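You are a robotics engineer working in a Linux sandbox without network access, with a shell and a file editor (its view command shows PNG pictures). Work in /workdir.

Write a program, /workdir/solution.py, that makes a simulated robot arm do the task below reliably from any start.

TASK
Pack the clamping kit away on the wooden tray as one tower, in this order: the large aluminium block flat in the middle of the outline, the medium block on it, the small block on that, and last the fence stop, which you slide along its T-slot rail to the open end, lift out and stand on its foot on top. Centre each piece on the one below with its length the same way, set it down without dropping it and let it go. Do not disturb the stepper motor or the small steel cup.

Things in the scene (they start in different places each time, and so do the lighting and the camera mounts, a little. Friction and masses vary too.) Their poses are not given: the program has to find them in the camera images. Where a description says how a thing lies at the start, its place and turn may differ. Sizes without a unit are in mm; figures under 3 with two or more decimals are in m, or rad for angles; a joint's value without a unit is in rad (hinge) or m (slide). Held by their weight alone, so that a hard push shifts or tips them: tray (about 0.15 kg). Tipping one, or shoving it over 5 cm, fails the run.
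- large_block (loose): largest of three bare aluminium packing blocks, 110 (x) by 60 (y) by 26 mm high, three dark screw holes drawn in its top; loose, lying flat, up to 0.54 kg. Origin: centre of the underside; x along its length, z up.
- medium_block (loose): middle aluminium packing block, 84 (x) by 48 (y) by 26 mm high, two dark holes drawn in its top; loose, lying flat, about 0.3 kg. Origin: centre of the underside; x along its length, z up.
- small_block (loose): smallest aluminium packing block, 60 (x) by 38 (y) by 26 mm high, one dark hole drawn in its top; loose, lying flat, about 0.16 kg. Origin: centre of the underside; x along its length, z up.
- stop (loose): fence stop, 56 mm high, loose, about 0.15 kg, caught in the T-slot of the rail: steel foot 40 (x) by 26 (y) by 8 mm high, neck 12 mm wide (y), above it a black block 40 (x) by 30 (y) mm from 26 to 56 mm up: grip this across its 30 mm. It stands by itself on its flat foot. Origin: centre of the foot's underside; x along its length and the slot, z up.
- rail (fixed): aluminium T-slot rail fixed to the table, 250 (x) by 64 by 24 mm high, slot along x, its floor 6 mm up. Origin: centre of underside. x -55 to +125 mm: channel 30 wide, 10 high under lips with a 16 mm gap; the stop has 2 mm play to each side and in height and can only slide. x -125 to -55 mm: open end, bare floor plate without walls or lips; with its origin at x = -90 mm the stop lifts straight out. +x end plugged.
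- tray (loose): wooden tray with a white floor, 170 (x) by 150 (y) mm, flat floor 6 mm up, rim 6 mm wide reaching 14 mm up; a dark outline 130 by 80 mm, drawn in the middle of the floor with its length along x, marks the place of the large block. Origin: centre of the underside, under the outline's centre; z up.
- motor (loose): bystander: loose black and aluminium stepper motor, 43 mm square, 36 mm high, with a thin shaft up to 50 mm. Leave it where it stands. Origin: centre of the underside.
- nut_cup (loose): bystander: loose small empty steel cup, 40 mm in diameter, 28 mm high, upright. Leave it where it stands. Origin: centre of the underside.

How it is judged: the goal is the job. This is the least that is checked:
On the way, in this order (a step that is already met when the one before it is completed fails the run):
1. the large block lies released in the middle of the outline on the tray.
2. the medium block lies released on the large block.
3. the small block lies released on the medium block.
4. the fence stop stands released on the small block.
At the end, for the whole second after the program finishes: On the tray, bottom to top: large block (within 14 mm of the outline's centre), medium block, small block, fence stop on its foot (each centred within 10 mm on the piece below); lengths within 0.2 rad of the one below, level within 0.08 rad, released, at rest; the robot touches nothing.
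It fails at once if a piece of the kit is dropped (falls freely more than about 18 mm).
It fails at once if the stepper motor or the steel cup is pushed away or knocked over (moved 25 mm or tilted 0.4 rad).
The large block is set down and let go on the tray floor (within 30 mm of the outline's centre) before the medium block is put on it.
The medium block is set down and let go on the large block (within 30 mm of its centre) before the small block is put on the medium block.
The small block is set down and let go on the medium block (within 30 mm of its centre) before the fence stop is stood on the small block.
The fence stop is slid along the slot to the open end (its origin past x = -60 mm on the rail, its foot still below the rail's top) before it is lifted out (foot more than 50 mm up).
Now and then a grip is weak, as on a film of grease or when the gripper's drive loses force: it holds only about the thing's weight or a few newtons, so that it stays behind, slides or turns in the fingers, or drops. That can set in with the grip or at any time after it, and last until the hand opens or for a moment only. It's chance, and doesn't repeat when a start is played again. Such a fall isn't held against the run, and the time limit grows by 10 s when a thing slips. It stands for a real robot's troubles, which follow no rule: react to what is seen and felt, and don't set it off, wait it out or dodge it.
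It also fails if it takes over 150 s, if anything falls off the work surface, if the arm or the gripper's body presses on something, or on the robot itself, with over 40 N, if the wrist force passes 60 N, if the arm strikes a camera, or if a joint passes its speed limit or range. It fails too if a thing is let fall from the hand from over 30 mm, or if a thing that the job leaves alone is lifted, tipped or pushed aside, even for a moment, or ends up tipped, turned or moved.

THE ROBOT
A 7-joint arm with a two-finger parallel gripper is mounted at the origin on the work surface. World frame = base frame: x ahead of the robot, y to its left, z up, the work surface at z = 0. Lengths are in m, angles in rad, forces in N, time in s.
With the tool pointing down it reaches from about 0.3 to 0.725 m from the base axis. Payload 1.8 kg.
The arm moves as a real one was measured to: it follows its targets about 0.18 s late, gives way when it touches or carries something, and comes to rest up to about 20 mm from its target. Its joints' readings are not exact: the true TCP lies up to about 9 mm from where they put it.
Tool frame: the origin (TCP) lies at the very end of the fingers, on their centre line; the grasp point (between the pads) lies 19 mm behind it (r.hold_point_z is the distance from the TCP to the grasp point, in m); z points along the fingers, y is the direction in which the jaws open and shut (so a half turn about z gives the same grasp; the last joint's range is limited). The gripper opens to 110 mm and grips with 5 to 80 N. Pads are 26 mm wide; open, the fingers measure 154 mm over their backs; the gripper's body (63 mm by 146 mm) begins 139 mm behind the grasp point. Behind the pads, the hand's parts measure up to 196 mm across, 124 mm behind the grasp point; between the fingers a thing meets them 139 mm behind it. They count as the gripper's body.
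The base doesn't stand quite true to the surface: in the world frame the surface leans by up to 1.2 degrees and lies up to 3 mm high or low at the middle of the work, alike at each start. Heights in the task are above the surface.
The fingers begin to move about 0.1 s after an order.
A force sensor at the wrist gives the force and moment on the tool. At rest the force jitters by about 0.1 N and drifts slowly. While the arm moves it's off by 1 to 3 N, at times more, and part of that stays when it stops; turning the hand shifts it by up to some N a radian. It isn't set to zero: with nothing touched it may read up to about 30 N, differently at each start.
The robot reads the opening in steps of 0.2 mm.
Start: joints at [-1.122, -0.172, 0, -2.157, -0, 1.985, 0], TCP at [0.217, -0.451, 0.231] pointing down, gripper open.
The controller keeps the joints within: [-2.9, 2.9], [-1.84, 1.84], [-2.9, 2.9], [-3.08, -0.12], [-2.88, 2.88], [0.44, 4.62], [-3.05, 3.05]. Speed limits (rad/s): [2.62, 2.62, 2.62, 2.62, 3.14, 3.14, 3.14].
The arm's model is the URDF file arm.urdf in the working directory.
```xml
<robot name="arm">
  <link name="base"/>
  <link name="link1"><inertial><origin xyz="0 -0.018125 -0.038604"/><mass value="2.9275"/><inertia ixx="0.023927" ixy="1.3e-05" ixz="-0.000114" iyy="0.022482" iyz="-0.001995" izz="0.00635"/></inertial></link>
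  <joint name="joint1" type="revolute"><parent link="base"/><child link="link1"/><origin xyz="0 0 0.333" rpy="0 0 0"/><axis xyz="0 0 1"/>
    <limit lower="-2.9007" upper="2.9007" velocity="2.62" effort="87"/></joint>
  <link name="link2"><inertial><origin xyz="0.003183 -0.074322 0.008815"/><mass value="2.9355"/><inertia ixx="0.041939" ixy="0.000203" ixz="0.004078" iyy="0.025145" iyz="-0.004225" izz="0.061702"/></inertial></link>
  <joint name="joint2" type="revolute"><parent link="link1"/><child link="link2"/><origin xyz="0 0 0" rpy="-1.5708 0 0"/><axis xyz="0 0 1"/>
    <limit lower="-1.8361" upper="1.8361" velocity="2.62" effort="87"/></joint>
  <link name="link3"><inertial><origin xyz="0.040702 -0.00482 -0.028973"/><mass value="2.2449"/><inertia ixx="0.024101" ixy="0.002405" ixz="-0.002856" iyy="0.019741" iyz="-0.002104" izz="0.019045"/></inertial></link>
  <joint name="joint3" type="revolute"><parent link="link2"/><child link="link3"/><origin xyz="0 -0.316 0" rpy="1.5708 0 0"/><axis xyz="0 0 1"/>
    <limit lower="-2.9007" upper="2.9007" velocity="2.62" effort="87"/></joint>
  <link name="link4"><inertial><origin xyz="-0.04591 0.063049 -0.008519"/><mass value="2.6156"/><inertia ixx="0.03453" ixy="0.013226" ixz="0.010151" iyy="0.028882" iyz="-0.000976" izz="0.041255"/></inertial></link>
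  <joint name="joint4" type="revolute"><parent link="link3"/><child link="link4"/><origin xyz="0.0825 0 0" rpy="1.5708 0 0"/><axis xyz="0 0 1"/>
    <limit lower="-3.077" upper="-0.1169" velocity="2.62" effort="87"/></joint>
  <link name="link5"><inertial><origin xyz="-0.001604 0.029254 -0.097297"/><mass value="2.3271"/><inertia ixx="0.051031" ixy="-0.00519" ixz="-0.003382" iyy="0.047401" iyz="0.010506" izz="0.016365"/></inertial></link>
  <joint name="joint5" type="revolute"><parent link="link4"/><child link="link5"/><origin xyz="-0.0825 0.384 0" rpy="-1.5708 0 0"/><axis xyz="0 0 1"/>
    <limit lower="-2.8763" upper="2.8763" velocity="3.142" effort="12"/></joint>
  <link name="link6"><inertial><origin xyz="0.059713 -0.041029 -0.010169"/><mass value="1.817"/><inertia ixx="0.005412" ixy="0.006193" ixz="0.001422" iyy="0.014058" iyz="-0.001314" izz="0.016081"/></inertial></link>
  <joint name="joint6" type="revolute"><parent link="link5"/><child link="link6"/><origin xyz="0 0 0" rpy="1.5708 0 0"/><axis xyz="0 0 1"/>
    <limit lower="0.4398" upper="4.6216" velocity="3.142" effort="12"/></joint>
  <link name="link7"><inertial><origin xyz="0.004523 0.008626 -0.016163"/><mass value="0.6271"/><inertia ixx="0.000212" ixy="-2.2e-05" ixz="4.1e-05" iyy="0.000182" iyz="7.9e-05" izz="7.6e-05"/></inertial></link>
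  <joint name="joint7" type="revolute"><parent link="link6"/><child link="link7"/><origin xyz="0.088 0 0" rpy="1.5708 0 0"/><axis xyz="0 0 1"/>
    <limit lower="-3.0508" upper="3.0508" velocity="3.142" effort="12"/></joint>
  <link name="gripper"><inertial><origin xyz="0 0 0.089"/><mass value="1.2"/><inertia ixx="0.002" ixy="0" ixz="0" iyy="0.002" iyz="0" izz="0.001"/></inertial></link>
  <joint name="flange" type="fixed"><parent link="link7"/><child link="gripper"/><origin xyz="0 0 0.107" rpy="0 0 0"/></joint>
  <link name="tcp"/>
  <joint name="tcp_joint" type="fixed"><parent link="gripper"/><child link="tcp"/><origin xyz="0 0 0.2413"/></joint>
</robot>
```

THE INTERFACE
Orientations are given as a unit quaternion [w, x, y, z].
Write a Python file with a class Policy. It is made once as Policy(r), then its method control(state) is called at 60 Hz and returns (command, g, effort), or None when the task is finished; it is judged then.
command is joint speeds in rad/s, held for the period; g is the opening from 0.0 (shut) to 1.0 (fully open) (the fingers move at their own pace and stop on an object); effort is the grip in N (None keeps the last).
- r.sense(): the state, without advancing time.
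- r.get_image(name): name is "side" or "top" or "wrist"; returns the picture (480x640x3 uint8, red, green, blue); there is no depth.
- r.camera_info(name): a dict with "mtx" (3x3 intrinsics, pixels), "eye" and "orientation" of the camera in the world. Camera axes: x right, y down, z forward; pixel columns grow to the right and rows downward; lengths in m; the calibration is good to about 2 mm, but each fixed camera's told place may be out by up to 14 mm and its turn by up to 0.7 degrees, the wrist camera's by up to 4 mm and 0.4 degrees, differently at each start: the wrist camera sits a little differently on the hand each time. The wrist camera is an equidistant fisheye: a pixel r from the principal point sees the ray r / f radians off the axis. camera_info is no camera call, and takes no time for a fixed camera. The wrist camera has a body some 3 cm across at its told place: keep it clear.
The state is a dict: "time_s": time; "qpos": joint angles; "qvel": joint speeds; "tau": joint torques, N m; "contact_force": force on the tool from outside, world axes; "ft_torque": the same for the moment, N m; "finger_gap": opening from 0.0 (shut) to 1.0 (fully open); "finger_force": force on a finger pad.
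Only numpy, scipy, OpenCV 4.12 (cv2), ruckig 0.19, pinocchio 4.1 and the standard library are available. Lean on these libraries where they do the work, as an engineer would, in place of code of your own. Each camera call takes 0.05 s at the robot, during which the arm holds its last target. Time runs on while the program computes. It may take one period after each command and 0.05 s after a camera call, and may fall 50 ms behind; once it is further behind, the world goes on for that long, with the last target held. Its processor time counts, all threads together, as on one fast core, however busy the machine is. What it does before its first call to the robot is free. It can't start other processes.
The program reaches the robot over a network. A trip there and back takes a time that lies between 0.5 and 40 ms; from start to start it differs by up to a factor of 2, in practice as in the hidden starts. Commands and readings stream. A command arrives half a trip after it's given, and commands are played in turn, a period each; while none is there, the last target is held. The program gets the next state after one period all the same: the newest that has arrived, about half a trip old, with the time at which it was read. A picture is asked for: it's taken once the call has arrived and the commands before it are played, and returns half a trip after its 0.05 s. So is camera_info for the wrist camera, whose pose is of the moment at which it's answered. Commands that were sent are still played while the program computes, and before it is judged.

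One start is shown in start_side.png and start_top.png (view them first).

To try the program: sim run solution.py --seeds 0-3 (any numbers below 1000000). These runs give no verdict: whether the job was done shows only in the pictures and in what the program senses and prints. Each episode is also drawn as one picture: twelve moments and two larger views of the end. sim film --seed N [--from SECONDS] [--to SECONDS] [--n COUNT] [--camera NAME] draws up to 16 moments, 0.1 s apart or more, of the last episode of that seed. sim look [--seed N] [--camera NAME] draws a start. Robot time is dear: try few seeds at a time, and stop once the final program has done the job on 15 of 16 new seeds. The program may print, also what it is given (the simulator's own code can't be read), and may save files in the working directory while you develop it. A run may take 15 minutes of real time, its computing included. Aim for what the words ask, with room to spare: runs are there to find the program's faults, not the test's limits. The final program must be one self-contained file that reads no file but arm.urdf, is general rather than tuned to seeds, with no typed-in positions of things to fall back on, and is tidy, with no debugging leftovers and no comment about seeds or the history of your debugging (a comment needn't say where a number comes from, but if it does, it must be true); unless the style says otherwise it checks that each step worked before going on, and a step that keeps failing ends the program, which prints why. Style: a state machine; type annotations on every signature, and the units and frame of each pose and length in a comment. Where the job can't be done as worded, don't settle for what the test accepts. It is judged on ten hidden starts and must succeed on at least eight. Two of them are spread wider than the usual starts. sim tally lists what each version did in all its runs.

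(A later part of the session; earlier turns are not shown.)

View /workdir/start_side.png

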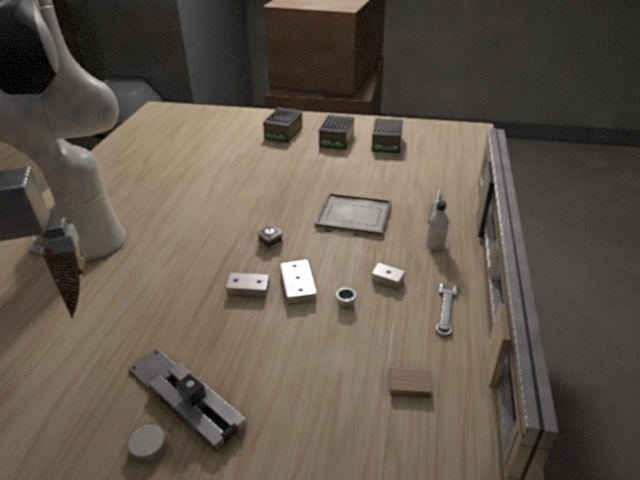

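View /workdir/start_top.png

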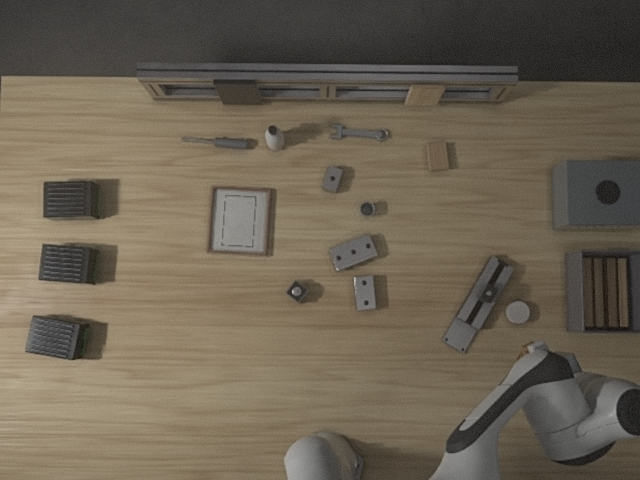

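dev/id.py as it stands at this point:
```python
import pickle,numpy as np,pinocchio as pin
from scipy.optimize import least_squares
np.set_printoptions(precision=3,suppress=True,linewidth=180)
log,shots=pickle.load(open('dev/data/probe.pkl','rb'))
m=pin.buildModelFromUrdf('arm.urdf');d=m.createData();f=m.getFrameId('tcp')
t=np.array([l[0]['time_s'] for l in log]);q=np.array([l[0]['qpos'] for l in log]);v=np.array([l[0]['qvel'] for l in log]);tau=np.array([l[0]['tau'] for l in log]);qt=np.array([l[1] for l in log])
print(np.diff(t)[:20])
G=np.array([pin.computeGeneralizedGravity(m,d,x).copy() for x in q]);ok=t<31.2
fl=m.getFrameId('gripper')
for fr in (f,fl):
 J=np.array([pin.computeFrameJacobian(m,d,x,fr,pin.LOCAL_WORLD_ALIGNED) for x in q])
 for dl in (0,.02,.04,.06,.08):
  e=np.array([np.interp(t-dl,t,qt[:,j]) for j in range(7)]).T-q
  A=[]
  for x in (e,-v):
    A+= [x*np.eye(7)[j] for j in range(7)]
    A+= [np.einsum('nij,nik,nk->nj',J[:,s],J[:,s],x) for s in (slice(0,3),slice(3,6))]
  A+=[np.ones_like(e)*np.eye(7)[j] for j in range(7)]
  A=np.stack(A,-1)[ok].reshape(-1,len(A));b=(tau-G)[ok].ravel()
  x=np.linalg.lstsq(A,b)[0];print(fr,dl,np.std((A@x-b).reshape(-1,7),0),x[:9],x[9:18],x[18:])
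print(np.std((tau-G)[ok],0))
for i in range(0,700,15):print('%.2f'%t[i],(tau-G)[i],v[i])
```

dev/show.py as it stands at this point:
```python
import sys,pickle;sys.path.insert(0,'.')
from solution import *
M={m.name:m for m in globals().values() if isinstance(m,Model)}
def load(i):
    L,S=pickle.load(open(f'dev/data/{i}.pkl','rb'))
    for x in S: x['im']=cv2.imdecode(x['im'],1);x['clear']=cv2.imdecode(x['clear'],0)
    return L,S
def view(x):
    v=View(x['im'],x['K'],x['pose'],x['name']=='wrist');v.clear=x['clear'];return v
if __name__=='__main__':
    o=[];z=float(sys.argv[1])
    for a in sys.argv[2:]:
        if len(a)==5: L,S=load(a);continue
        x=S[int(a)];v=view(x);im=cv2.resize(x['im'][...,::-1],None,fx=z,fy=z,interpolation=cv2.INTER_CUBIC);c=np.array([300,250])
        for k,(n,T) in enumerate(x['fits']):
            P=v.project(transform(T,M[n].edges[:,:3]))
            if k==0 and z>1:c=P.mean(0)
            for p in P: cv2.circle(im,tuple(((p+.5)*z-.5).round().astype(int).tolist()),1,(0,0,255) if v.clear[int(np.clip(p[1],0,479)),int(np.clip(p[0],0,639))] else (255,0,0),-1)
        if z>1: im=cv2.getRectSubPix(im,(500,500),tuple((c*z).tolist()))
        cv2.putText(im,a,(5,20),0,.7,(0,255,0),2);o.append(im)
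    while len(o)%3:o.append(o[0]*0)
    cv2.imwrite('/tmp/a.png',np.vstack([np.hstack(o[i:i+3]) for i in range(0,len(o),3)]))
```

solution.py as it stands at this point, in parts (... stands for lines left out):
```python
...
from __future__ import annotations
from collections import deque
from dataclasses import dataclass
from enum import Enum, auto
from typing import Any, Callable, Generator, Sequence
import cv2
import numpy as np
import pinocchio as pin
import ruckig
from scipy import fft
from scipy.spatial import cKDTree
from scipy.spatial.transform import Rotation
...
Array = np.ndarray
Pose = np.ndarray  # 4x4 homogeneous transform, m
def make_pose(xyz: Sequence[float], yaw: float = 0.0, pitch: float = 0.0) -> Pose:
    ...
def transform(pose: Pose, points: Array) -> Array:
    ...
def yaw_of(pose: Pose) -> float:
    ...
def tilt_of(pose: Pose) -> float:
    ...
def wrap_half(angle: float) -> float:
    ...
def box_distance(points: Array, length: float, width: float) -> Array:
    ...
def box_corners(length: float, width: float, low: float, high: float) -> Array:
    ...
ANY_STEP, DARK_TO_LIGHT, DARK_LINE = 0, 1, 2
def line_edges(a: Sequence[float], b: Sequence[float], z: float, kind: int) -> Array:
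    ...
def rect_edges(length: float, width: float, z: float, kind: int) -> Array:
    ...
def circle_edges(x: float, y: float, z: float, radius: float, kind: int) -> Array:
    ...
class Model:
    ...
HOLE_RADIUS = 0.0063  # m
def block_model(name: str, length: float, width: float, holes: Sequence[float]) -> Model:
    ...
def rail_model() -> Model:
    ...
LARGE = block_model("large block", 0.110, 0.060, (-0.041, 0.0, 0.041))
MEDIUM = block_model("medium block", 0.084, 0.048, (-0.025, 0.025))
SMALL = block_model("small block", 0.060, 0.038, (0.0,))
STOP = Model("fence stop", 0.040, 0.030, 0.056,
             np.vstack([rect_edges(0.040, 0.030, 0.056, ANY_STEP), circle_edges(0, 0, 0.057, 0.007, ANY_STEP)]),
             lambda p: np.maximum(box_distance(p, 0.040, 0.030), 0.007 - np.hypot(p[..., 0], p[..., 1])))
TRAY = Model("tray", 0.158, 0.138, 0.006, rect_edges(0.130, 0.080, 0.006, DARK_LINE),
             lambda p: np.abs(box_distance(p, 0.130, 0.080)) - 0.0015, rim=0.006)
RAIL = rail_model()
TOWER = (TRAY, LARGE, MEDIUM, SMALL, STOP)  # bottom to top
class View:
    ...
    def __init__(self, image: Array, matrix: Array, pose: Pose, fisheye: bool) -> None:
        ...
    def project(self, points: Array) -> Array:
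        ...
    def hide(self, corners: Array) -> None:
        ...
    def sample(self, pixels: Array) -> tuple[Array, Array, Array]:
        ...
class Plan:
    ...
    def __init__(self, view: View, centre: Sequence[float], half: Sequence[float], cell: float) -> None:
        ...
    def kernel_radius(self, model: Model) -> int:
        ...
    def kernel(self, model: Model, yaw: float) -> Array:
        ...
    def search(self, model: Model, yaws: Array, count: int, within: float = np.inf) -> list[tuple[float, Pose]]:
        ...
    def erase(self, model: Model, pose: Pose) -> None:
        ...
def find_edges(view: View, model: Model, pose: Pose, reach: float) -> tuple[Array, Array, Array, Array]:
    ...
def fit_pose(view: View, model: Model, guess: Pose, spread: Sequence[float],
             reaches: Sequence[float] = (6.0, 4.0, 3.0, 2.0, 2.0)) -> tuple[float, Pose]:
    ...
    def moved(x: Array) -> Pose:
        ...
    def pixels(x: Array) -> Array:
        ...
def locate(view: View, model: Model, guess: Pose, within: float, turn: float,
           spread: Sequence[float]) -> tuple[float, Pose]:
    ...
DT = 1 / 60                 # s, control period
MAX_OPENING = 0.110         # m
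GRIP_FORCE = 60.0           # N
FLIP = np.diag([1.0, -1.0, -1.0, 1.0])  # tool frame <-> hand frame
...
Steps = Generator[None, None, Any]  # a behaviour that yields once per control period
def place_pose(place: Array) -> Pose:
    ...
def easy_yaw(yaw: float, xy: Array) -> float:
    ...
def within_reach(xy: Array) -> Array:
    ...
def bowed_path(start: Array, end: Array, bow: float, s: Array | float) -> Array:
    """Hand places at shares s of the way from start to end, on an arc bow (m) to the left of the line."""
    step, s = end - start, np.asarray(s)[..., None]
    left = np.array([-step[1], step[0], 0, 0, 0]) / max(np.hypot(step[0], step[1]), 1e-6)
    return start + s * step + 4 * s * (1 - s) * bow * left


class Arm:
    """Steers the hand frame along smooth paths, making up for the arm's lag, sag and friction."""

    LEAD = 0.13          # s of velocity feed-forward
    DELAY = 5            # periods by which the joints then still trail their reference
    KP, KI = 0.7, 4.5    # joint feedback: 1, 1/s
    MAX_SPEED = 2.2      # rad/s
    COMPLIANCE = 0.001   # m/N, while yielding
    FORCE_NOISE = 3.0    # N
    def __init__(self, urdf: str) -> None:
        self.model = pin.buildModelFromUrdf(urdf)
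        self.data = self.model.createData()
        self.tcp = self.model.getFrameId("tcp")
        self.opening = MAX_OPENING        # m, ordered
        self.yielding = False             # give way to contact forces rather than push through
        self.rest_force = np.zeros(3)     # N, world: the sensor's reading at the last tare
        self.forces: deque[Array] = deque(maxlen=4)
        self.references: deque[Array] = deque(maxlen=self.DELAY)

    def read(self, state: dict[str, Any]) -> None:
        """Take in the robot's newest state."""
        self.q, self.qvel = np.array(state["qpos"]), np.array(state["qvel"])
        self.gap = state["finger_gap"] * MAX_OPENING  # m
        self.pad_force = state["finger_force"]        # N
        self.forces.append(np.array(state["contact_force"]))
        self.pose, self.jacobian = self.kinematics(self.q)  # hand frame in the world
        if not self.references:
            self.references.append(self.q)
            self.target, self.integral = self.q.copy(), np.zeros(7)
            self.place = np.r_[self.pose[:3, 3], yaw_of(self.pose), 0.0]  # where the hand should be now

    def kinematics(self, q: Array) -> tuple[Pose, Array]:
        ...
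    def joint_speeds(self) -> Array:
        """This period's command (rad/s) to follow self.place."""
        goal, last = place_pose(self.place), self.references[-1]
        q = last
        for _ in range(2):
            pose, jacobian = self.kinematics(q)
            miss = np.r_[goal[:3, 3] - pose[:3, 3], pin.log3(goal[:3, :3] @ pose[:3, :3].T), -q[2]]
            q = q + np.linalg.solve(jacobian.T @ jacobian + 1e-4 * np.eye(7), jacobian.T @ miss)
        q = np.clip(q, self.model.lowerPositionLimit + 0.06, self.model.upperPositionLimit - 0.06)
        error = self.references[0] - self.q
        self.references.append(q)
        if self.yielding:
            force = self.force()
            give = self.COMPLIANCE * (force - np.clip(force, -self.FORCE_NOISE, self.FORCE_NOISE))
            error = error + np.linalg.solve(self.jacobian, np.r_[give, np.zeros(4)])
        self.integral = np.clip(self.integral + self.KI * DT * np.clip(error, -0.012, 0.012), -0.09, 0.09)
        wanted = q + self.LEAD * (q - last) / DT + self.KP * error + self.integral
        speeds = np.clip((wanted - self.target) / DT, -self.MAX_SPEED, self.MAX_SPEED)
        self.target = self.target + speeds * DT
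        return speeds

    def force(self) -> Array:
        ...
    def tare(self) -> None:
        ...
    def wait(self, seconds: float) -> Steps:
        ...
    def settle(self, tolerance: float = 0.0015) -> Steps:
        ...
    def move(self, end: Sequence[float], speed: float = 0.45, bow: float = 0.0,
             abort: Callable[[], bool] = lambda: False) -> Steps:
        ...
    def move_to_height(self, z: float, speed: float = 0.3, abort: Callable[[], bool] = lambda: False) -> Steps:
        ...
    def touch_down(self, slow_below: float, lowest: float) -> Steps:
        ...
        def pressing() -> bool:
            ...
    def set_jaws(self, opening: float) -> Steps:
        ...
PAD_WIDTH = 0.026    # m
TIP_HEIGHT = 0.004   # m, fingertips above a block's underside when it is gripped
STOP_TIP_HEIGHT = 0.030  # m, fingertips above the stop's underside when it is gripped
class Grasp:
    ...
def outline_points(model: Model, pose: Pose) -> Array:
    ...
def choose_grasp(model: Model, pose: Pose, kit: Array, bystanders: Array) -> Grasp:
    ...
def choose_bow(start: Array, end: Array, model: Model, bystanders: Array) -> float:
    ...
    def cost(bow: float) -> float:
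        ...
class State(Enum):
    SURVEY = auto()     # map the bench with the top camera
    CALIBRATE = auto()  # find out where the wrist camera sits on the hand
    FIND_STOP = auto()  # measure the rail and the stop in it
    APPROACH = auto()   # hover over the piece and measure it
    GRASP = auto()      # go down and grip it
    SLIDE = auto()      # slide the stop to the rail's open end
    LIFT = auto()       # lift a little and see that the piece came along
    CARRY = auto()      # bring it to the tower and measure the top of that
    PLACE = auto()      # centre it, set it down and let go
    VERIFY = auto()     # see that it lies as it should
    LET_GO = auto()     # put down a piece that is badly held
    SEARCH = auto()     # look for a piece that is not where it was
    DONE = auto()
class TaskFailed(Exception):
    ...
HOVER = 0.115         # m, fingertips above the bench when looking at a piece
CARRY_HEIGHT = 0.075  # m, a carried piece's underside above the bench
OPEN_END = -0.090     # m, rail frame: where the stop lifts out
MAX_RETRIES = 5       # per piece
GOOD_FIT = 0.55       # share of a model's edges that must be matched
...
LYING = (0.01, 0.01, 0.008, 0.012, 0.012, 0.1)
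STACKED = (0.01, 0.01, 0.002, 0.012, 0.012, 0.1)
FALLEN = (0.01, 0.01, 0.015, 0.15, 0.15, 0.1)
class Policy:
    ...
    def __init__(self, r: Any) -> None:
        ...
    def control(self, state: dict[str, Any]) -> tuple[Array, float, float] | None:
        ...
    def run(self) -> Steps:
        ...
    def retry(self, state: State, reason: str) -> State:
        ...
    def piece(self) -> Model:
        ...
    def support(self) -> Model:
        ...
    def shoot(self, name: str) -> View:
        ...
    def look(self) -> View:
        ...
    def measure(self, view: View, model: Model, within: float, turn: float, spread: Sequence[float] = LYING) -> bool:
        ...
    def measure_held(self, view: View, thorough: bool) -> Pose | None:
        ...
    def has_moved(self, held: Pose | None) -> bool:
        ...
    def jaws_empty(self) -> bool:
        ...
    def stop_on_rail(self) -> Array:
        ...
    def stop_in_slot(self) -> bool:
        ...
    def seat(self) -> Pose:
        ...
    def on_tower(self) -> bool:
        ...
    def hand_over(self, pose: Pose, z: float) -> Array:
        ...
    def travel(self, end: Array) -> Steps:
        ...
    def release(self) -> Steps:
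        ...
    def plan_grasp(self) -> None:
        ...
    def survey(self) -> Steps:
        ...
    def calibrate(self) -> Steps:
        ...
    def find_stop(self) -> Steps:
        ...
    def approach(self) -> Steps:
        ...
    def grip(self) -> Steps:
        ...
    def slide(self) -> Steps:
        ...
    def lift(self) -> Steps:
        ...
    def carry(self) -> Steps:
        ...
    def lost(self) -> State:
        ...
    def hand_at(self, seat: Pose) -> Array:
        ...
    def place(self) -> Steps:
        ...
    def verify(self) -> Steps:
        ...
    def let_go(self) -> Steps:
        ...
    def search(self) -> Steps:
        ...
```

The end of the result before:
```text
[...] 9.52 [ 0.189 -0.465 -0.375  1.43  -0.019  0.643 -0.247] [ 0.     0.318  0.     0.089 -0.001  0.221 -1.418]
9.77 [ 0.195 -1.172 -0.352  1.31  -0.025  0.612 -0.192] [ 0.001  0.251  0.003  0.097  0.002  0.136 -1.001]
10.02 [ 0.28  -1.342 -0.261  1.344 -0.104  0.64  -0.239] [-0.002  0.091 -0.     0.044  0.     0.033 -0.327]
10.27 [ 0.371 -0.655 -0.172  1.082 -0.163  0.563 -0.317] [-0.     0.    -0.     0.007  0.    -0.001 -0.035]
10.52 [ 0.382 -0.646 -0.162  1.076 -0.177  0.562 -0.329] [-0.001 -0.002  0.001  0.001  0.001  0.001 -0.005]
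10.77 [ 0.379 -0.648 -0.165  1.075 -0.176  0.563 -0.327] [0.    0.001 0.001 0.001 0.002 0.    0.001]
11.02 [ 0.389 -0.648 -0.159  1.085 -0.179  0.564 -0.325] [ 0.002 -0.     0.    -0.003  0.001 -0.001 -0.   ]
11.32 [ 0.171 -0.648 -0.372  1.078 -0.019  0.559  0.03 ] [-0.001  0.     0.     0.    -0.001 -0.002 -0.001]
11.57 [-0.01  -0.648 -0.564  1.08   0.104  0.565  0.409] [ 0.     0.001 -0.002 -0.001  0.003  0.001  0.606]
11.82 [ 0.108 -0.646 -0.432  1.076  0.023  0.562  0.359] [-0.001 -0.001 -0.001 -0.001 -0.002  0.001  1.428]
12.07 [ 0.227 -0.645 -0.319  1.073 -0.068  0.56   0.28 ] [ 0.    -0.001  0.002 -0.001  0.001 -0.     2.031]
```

```bash
cd /workdir; cat >> dev/id.py <<'E'
print('=====')
from scipy.signal import savgol_filter
a=savgol_filter(v,9,2,deriv=1,delta=1/60,axis=0)
R=np.array([pin.rnea(m,d,*x).copy() for x in zip(q,v,a)])
for j in range(7):
    k=ok&(abs(v[:,j])>.015)
    if k.sum()<20: print(j,'few',(tau-G)[ok,j].min(),(tau-G)[ok,j].max());continue
    A=np.c_[a[k,j],np.sign(v[k,j]),v[k,j],np.ones(k.sum())];x=np.linalg.lstsq(A,(tau-R)[k,j])[0];print(j,x,np.std(A@x-(tau-R)[k,j]),k.sum(),(tau-G)[ok&(abs(v[:,j])<.004),j].min(),(tau-G)[ok&(abs(v[:,j])<.004),j].max())
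Kq=np.array([40,30,50,25,35,25,10.]);Dq=np.array([4,6,5,5,3,2,1.])
J=np.array([pin.computeFrameJacobian(m,d,x,fl,pin.LOCAL_WORLD_ALIGNED) for x in q])
K=np.diag(Kq)+np.einsum('nij,i,nik->njk',J,np.r_[[400]*3,[15]*3],J);D=np.diag(Dq)+np.einsum('nij,i,nik->njk',J,np.r_[[37]*3,[2]*3],J)
from scipy.signal import lfilter
for tf in (1e-4,.02,.04,.06):
  for dl in (0.02,.04,.06,.07,.08,.09):
    tt=np.arange(0,t[-1],.001);al=np.exp(-.001/tf)
    x=np.array([np.interp(t-dl,tt,lfilter([1-al],[1,-al],np.interp(tt,t,qt[:,j]-qt[0,j]))+qt[0,j]) for j in range(7)]).T
    r=(np.einsum('njk,nk->nj',K,x-q)-np.einsum('njk,nk->nj',D,v)-tau+G)[ok];print(tf,dl,r.std(0),r.mean(0))
E
python3 dev/id.py | sed -n '/=====/,$p'
```

```text
=====
0 [-0.019  0.546 -0.353  0.033] 0.2677857372053449 407 -0.8277422603036009 1.3923507099879362
1 [ 0.333  0.995  0.098 -1.335] 0.15153038101381344 624 -2.368819020403542 -0.03359092235693595
2 few -1.6973108424362078 2.208350485325237
3 [ 0.021  0.805 -0.274  0.478] 0.08459843158685283 480 -0.5610565431130219 1.4100162650003867
4 few -0.2039043960759988 0.25801828562413764
5 [ 0.037  0.7    0.043 -0.07 ] 0.014437064719004482 522 -0.8117336005361906 0.6714351308962967
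6 [ 0.032  0.317 -0.032  0.008] 0.020981131002862644 632 -0.3375312674045159 0.3429305986973356
0.0001 0.02 [1.817 0.332 1.291 0.569 0.269 0.069 0.73 ] [ 0.38   0.456  0.24  -0.212  0.01   0.007 -0.09 ]
0.0001 0.04 [1.208 0.223 0.815 0.371 0.166 0.045 0.478] [ 0.231  0.43   0.127 -0.168  0.006  0.003 -0.081]
0.0001 0.06 [0.604 0.126 0.351 0.176 0.064 0.024 0.226] [ 0.082  0.404  0.015 -0.123  0.003 -0.    -0.072]
0.0001 0.07 [0.315 0.094 0.159 0.091 0.017 0.019 0.102] [ 0.008  0.391 -0.041 -0.101  0.001 -0.002 -0.067]
0.0001 0.08 [0.148 0.092 0.208 0.076 0.042 0.021 0.038] [-0.067  0.379 -0.098 -0.078 -0.001 -0.003 -0.062]
0.0001 0.09 [0.363 0.121 0.419 0.155 0.092 0.03  0.156] [-0.142  0.366 -0.155 -0.056 -0.003 -0.005 -0.058]
0.02 0.02 [1.223 0.225 0.827 0.376 0.169 0.046 0.484] [ 0.235  0.431  0.13  -0.169  0.006  0.003 -0.081]
0.02 0.04 [0.619 0.128 0.363 0.181 0.067 0.025 0.232] [ 0.086  0.405  0.018 -0.124  0.003 -0.    -0.072]
0.02 0.06 [0.146 0.091 0.2   0.074 0.039 0.021 0.032] [-0.064  0.379 -0.095 -0.079 -0.001 -0.003 -0.063]
0.02 0.07 [0.349 0.119 0.408 0.151 0.089 0.029 0.15 ] [-0.138  0.366 -0.152 -0.057 -0.003 -0.005 -0.058]
0.02 0.08 [0.64  0.163 0.639 0.246 0.141 0.04  0.275] [-0.213  0.353 -0.209 -0.034 -0.005 -0.006 -0.053]
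0.02 0.09 [0.94  0.213 0.874 0.346 0.192 0.052 0.401] [-0.288  0.34  -0.265 -0.011 -0.007 -0.008 -0.049]
0.04 0.02 [0.622 0.128 0.368 0.181 0.067 0.025 0.233] [ 0.085  0.405  0.017 -0.124  0.003  0.    -0.072]
0.04 0.04 [0.151 0.09  0.205 0.077 0.039 0.021 0.031] [-0.064  0.379 -0.096 -0.079 -0.001 -0.003 -0.063]
0.04 0.06 [0.638 0.162 0.638 0.248 0.14  0.04  0.274] [-0.214  0.353 -0.209 -0.034 -0.005 -0.006 -0.053]
0.04 0.07 [0.937 0.212 0.873 0.347 0.191 0.052 0.4  ] [-0.289  0.34  -0.266 -0.011 -0.007 -0.008 -0.049]
0.04 0.08 [1.24  0.265 1.109 0.448 0.242 0.064 0.526] [-0.364  0.327 -0.323  0.012 -0.009 -0.009 -0.044]
0.04 0.09 [1.543 0.32  1.347 0.549 0.294 0.076 0.652] [-0.44   0.314 -0.38   0.035 -0.01  -0.011 -0.039]
0.06 0.02 [0.173 0.09  0.219 0.085 0.041 0.022 0.04 ] [-0.065  0.378 -0.097 -0.078 -0.001 -0.003 -0.063]
0.06 0.04 [0.636 0.16  0.638 0.251 0.14  0.04  0.273] [-0.215  0.352 -0.21  -0.033 -0.005 -0.006 -0.053]
0.06 0.06 [1.234 0.263 1.106 0.449 0.242 0.064 0.524] [-0.365  0.326 -0.324  0.013 -0.009 -0.009 -0.044]
0.06 0.07 [1.536 0.317 1.342 0.55  0.293 0.076 0.649] [-0.441  0.313 -0.381  0.036 -0.01  -0.011 -0.039]
0.06 0.08 [1.839 0.372 1.579 0.652 0.344 0.089 0.775] [-0.516  0.3   -0.438  0.059 -0.012 -0.012 -0.035]
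0.06 0.09 [2.142 0.428 1.816 0.754 0.395 0.101 0.901] [-0.592  0.287 -0.495  0.082 -0.014 -0.013 -0.03 ]
```

```bash
cd /workdir; python3 - <<'E'
s=open('solution.py').read()
a=s.index('    LEAD = 0.13');b=s.index('    MAX_SPEED')
s=s[:a]+'''    # The drive acts as springs and dampers, in the joints and at the flange, as fitted to logged moves.
    JOINT_STIFFNESS = np.diag([40.0, 30.0, 50.0, 25.0, 35.0, 25.0, 10.0])  # N m/rad
    JOINT_DAMPING = np.diag([4.0, 6.0, 5.0, 5.0, 3.0, 2.0, 1.0])           # N m s/rad
    FLANGE_STIFFNESS = np.repeat([400.0, 15.0], 3)                         # N/m, N m/rad
    FLANGE_DAMPING = np.repeat([37.0, 2.0], 3)                             # N s/m, N m s/rad
    FRICTION = np.array([0.4, 1.0, 0.4, 0.75, 0.3, 0.7, 0.3])              # N m
    DELAY = 5            # periods by which the joints trail their reference
    KI = 2.5             # 1/s, integral gain on the joint error
    NUDGE = 3.0          # 1/s, how soon a joint error calls for breaking friction
'''+s[b:]
s=s.replace('''        self.tcp = self.model.getFrameId("tcp")
''','''        self.tcp, self.flange = self.model.getFrameId("tcp"), self.model.getFrameId("gripper")
        self.model.gravity.setZero()      # the drive carries the arm's own weight
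''')
s=s.replace("self.target, self.integral = self.q.copy(), np.zeros(7)","self.target, self.integral, self.speed = self.q.copy(), np.zeros(7), np.zeros(7)")
a=s.index('        self.integral = np.clip(');b=s.index('        speeds = np.clip')
s=s[:a]+'''        speed = (q - last) / DT
        acceleration, self.speed = np.clip((speed - self.speed) / DT, -8, 8), speed
        flange = pin.computeFrameJacobian(self.model, self.data, q, self.flange, pin.LOCAL_WORLD_ALIGNED)
        stiffness = self.JOINT_STIFFNESS + flange.T * self.FLANGE_STIFFNESS @ flange
        damping = self.JOINT_DAMPING + flange.T * self.FLANGE_DAMPING @ flange
        self.integral = np.clip(self.integral + self.KI * DT * stiffness @ np.clip(error, -0.015, 0.015), -6, 6)  # N m
        torque = (pin.rnea(self.model, self.data, q, speed, acceleration) + damping @ speed + self.integral
                  + 0.9 * self.FRICTION * np.tanh((speed + self.NUDGE * error) / 0.015))
        wanted = q + np.linalg.solve(stiffness, torque)
'''+s[b:]
open('solution.py','w').write(s)
E
cat > dev/plant.py <<'E'
import sys;sys.path.insert(0,'.')
from solution import *
np.set_printoptions(precision=1,suppress=True,linewidth=200)
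def run(delay=.08,fs=1.,verbose=False,**kw):
    for k,v in kw.items(): setattr(Arm,k,v)
    a=Arm('arm.urdf');m=a.model;d=m.createData()
    q=np.array([-1.122,-.172,0,-2.157,0,1.985,0]);v=np.zeros(7);tg=q.copy();H=[q.copy()]*200
    fr=np.array([.45,1,.5,.78,.3,.7,.31])*fs;off=np.array([0,-.9,0,.35,0,-.07,0]);out=[];load=[0]
    def prog():
        for p,sp in (([.5,-.1,.14,1,0],.45),([.5,-.1,.14,-.5,0],.45),([.503,-.098,.045,-.5,0],.3),([.504,-.097,.04,-.5,0],.1),([.504,-.097,.005,-.5,0],.06),([.504,-.097,.009,-.5,0],.05),([.504,-.097,.08,-.5,0],.25),([.4,.4,.08,.5,0],.35),([.5,.42,.025,.5,0],.2),([.68,0,.11,.5,0],.45),([.68,0,.045,.5,0],.3)):
            load[0]=5 if len(out) in(6,7,8) else 0
            yield from a.move(p,sp);n=0;mx=0
            for _ in a.settle(.001): n+=1;mx=max(mx,np.linalg.norm(a.pose[:3,3]-a.place[:3])*(n>5));yield
            out.append((n/60,mx*1e3,np.linalg.norm(a.pose[:3,3]-a.place[:3])*1e3,np.linalg.norm(pin.log3(a.pose[:3,:3].T@place_pose(a.place)[:3,:3]))*1e3))
    g=prog();h=DT/8
    while True:
        a.read(dict(qpos=q,qvel=v+np.random.randn(7)*.002,finger_gap=1,finger_force=0,contact_force=np.zeros(3)))
        try: next(g)
        except StopIteration: break
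        u=a.joint_speeds()
        J=pin.computeFrameJacobian(m,d,q,a.flange,pin.LOCAL_WORLD_ALIGNED);M=pin.crba(m,d,q);M=np.triu(M)+np.triu(M,1).T+np.eye(7)*.05
        K=a.JOINT_STIFFNESS+J.T*a.FLANGE_STIFFNESS@J;D=a.JOINT_DAMPING+J.T*a.FLANGE_DAMPING@J;c=pin.rnea(m,d,q,v,v*0).copy()
        for i in range(8):
            tg=tg+u*h;H.append(tg);tau=K@(H[-1-int(delay/h)]-q)-c-off-J[2]*load[0]
            w=fr/np.maximum(abs(v),2e-4)
            for _ in range(3):
                vn=np.linalg.solve(M/h+D+np.diag(w),M@v/h+tau);w=fr/np.maximum(abs(vn),2e-4)
            v=vn;q=q+v*h
    o=np.array(out)
    if verbose: print(o.T)
    print(delay,fs,kw,'settle %.2f  max %.1f  final %.1f  rot %.1f'%(o[:,0].mean(),o[:,1].max(),o[:,2].max(),o[:,3].max()))
if __name__=='__main__':
    run(verbose=True)
    for ki in (1.5,2.5,4):
        for nu in (1.5,3,6,12): run(KI=ki,NUDGE=nu)
E
OPENBLAS_NUM_THREADS=1 python3 dev/plant.py
```

```text
[[0.8 0.4 0.5 1.2 1.2 1.2 0.7 0.6 1.2 0.7 0.9]
 [2.2 0.2 2.1 2.  2.9 1.7 1.2 3.6 5.3 2.5 2.8]
 [0.9 0.2 1.  1.2 1.1 1.3 0.8 0.9 1.  0.8 0.9]
 [1.9 1.7 3.6 2.3 1.5 2.1 3.7 2.7 2.4 3.5 1.4]]
0.08 1.0 {} settle 0.85  max 5.3  final 1.3  rot 3.7
0.08 1.0 {'KI': 1.5, 'NUDGE': 1.5} settle 1.04  max 3.8  final 2.3  rot 4.8
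0.08 1.0 {'KI': 1.5, 'NUDGE': 3} settle 0.96  max 3.8  final 1.7  rot 6.0
0.08 1.0 {'KI': 1.5, 'NUDGE': 6} settle 0.97  max 3.8  final 1.4  rot 5.7
0.08 1.0 {'KI': 1.5, 'NUDGE': 12} settle 0.77  max 3.6  final 1.3  rot 12.5
0.08 1.0 {'KI': 2.5, 'NUDGE': 1.5} settle 0.84  max 5.1  final 1.6  rot 5.4
0.08 1.0 {'KI': 2.5, 'NUDGE': 3} settle 0.86  max 5.3  final 1.3  rot 3.7
0.08 1.0 {'KI': 2.5, 'NUDGE': 6} settle 0.73  max 4.9  final 1.0  rot 2.7
0.08 1.0 {'KI': 2.5, 'NUDGE': 12} settle 0.45  max 4.3  final 1.0  rot 2.1
0.08 1.0 {'KI': 4, 'NUDGE': 1.5} settle 0.86  max 6.4  final 1.7  rot 2.8
0.08 1.0 {'KI': 4, 'NUDGE': 3} settle 0.87  max 6.3  final 1.6  rot 4.0
0.08 1.0 {'KI': 4, 'NUDGE': 6} settle 0.74  max 5.4  final 1.0  rot 3.8
0.08 1.0 {'KI': 4, 'NUDGE': 12} settle 0.65  max 5.7  final 1.3  rot 4.3
```

```bash
cd /workdir; python3 - <<'E'
s=open('solution.py').read()
s=s.replace("""        self.integral = np.clip(self.integral + self.KI * DT * stiffness @ np.clip(error, -0.015, 0.015), -6, 6)  # N m
""","""        gain = self.KI / (1 + speed @ speed / 0.3 ** 2)  # at speed, the error is mostly one of timing
        self.integral = np.clip(self.integral + gain * DT * stiffness @ np.clip(error, -0.015, 0.015), -6, 6)  # N m
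""").replace("DELAY = 5 ","DELAY = 6 ")
open('solution.py','w').write(s)
s=open('dev/plant.py').read()
s=s[:s.index("    run(verbose")]+'''    for ki,nu in ((2,12),(2,20),(3,12),(3,20),(2,35)):
        for dl,fs in((.08,1),(.1,1),(.08,.75),(.08,1.3)): run(dl,fs,KI=ki,NUDGE=nu)
'''
open('dev/plant.py','w').write(s)
E
OPENBLAS_NUM_THREADS=1 python3 dev/plant.py
```

```bash
cd /workdir; cat > dev/dims.py <<'E'
import sys;sys.path.insert(0,'dev');sys.path.insert(0,'.')
from show import *
np.set_printoptions(precision=2,suppress=True,linewidth=200)
for id in sys.argv[1:]:
  L,S=load(id)
  for i,x in enumerate(S):
    for n,T in x['fits']:
        m=M[n]
        if m is RAIL or (x['state']=='CARRY' and m is TOWER[x['level']]):continue
        v=view(x);f,nn,c,vis=find_edges(v,m,T,3.)
        e=m.edges;p0=v.project(transform(T,e[:,:3]));p1=v.project(transform(T,e[:,:3]+1e-3*np.c_[e[:,3:5],0*e[:,0]]))
        d=np.sum((f-p0)*nn,1)/np.sum((p1-p0)*nn,1);d[c<.3]=np.nan
        k=np.arange(len(e))<len(rect_edges(.13 if m is TRAY else m.length,.08 if m is TRAY else m.width,0,0))
        print(i,x['state'][:6],n[:6],np.array([np.nanmedian(d[k&(e[:,j]*s>.9)]) for j in(3,4) for s in(1,-1)]),end=' ')
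        idx=np.where(~k)[0]
        if len(idx):
          for j in idx.reshape({LARGE:3,MEDIUM:2}.get(m,1),-1):
            j=j[~np.isnan(d[j])];print(np.linalg.lstsq(np.c_[e[j,3:5],np.ones(len(j))],d[j])[0],end=' ')
        print()
E
python3 -W ignore dev/dims.py 48685; python3 dev/show.py 5 48685 10 18 19 35 37 41
```

View /tmp/a.png

```text
0.08 1 {'KI': 2, 'NUDGE': 12} settle 0.44  max 7.1  final 1.0  rot 4.1
0.1 1 {'KI': 2, 'NUDGE': 12} settle 0.57  max 6.8  final 0.9  rot 2.3
0.08 0.75 {'KI': 2, 'NUDGE': 12} settle 0.42  max 5.0  final 0.9  rot 3.7
0.08 1.3 {'KI': 2, 'NUDGE': 12} settle 0.62  max 8.0  final 2.1  rot 6.3
0.08 1 {'KI': 2, 'NUDGE': 20} settle 0.31  max 6.9  final 1.0  rot 2.8
0.1 1 {'KI': 2, 'NUDGE': 20} settle 0.49  max 6.9  final 0.9  rot 7.7
0.08 0.75 {'KI': 2, 'NUDGE': 20} settle 0.46  max 4.8  final 0.9  rot 2.0
0.08 1.3 {'KI': 2, 'NUDGE': 20} settle 0.51  max 7.6  final 1.0  rot 7.5
0.08 1 {'KI': 3, 'NUDGE': 12} settle 0.40  max 5.6  final 0.9  rot 1.9
0.1 1 {'KI': 3, 'NUDGE': 12} settle 0.49  max 5.3  final 0.9  rot 10.0
0.08 0.75 {'KI': 3, 'NUDGE': 12} settle 0.45  max 3.6  final 0.9  rot 4.8
0.08 1.3 {'KI': 3, 'NUDGE': 12} settle 0.53  max 6.4  final 1.0  rot 4.2
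0.08 1 {'KI': 3, 'NUDGE': 20} settle 0.33  max 5.5  final 1.0  rot 2.6
0.1 1 {'KI': 3, 'NUDGE': 20} settle 0.43  max 5.4  final 0.9  rot 8.6
0.08 0.75 {'KI': 3, 'NUDGE': 20} settle 0.43  max 3.4  final 0.8  rot 3.2
0.08 1.3 {'KI': 3, 'NUDGE': 20} settle 0.43  max 6.1  final 1.3  rot 6.0
0.08 1 {'KI': 2, 'NUDGE': 35} settle 0.38  max 6.7  final 0.8  rot 7.1
0.1 1 {'KI': 2, 'NUDGE': 35} settle 0.49  max 6.7  final 0.9  rot 6.2
0.08 0.75 {'KI': 2, 'NUDGE': 35} settle 0.50  max 5.2  final 0.8  rot 1.7
0.08 1.3 {'KI': 2, 'NUDGE': 35} settle 0.53  max 7.0  final 1.3  rot 5.5
```

```text
1 CALIBR large  [ 0.24  0.23  0.   -0.23] [ 0.19 -0.39 -0.13] [-0.12 -0.13 -0.06] [-0.08  0.24  0.1 ] 
2 CALIBR large  [0.23 0.   0.   0.  ] [ 0.07 -0.05 -0.1 ] [-0.12  0.1  -0.01] [-0.26  0.04  0.08] 
3 APPROA large  [0.32 0.   0.   0.  ] [ 0.02 -0.01 -0.02] [-0.17  0.06  0.1 ] [-0.34  0.13  0.15] 
5 GRASP large  [ 0.14 -0.1  -0.15  0.  ] [-0.14 -0.    0.09] [-0.13  0.1   0.14] [-0.21  0.08  0.21] 
6 LIFT large  [ 0.14 -0.21 -0.15  0.  ] [-0.17 -0.04  0.08] [-0.13  0.06  0.13] [-0.18  0.04  0.2 ] 
7 CARRY tray [ 0.22  0.21 -0.21 -0.2 ] 
8 PLACE large  [0. 0. 0. 0.] [ 0.19 -0.    0.05] [0.09 0.03 0.16] [-0.14 -0.08  0.2 ] 
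9 VERIFY large  [ 0.   -0.25  0.21  0.  ] [-0.11 -0.2  -0.04] [-0.12 -0.1   0.07] [-0.12 -0.1   0.1 ] 
10 APPROA medium [-0.25 -0.21  0.21  0.22] [-0.17 -0.06  0.03] [ 0.65  0.5  -0.02] 
12 GRASP medium [-0.2   0.   -0.14  0.  ] [ 0.03 -0.    0.08] [0.96 0.22 0.07] 
13 LIFT medium [-0.2   0.   -0.21  0.  ] [0.07 0.04 0.11] [1.05 0.25 0.07] 
14 CARRY large  [-0.19   nan  0.19  0.09] [ 0.29 -0.31  0.01] [ 0.02 -0.13  0.14] [-0.06 -0.03  0.18] 
15 PLACE medium [-0.2   0.    0.    0.14] [-0.98  0.78 -0.  ] [0.37 0.2  0.2 ] 
16 PLACE medium [-0.2  -0.14 -0.14  0.  ] [-0.78  0.13  0.14] [0.55 0.12 0.2 ] 
17 PLACE medium [-0.2  -0.07  0.    0.15] [-0.68  0.15  0.13] [0.55 0.11 0.19] 
18 VERIFY medium [-0.47 -0.2   0.    0.  ] [-0.48  0.14  0.1 ] [1.03 0.23 0.17] 
19 APPROA small  [ 0.66  0.24 -0.45 -0.22] [-0.23  0.2   0.16] 
21 GRASP small  [ 0.14 -0.27 -0.73 -0.07] [-0.3  -0.03  0.13] 
22 LIFT small  [ 0.07 -0.18  0.   -0.28] [-0.27 -0.06  0.12] 
23 CARRY medium [-0.17 -0.17  0.    0.17] [-0.62  0.11  0.1 ] [0.71 0.43 0.15] 
24 PLACE small  [ 0.    0.    0.   -0.28] [ 0.16 -0.06  0.24] 
25 VERIFY small  [-0.19 -0.32  0.   -0.09] [-0.11 -0.38  0.29] 
26 FIND_S fence  [-0.32  0.    0.    0.  ] [-0.02  0.17 -1.  ] 
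27 APPROA fence  [-0.1   0.11 -0.19  0.  ] [-0.69  0.11 -0.97] 
29 GRASP fence  [0.   0.26  nan  nan] [ 0.    0.02 -0.38] 
30 SLIDE fence  [ 0.  0. nan nan] [-0.   -0.07 -0.3 ] 
31 LIFT fence  [ 0.  0. nan nan] [-0.08 -0.13 -0.41] 
32 CARRY small  [-0.19 -0.19  0.    0.  ] [ 0.09 -0.19  0.3 ] 
33 PLACE fence  [ 0.  0.  0. nan] [-0.99  0.19 -0.71] 
34 VERIFY fence  [0.09 0.4  0.18 0.  ] [-0.56  0.31 -0.95] 
35 APPROA fence  [0.   0.42 0.   0.  ] [-0.6   0.5  -1.01] 
37 GRASP fence  [-0.15  0.   -0.3    nan] [-0.33  0.19 -0.6 ] 
38 LIFT fence  [-0.15  0.17 -0.08   nan] [-0.19  0.34 -0.55] 
39 CARRY small  [-0.19 -0.19  0.    0.  ] [ 0.07 -0.25  0.29] 
40 PLACE fence  [0.   0.   0.08  nan] [-0.4   0.11 -0.42] 
41 VERIFY fence  [0.09 0.4  0.19 0.18] [-0.71  0.5  -0.94]
```

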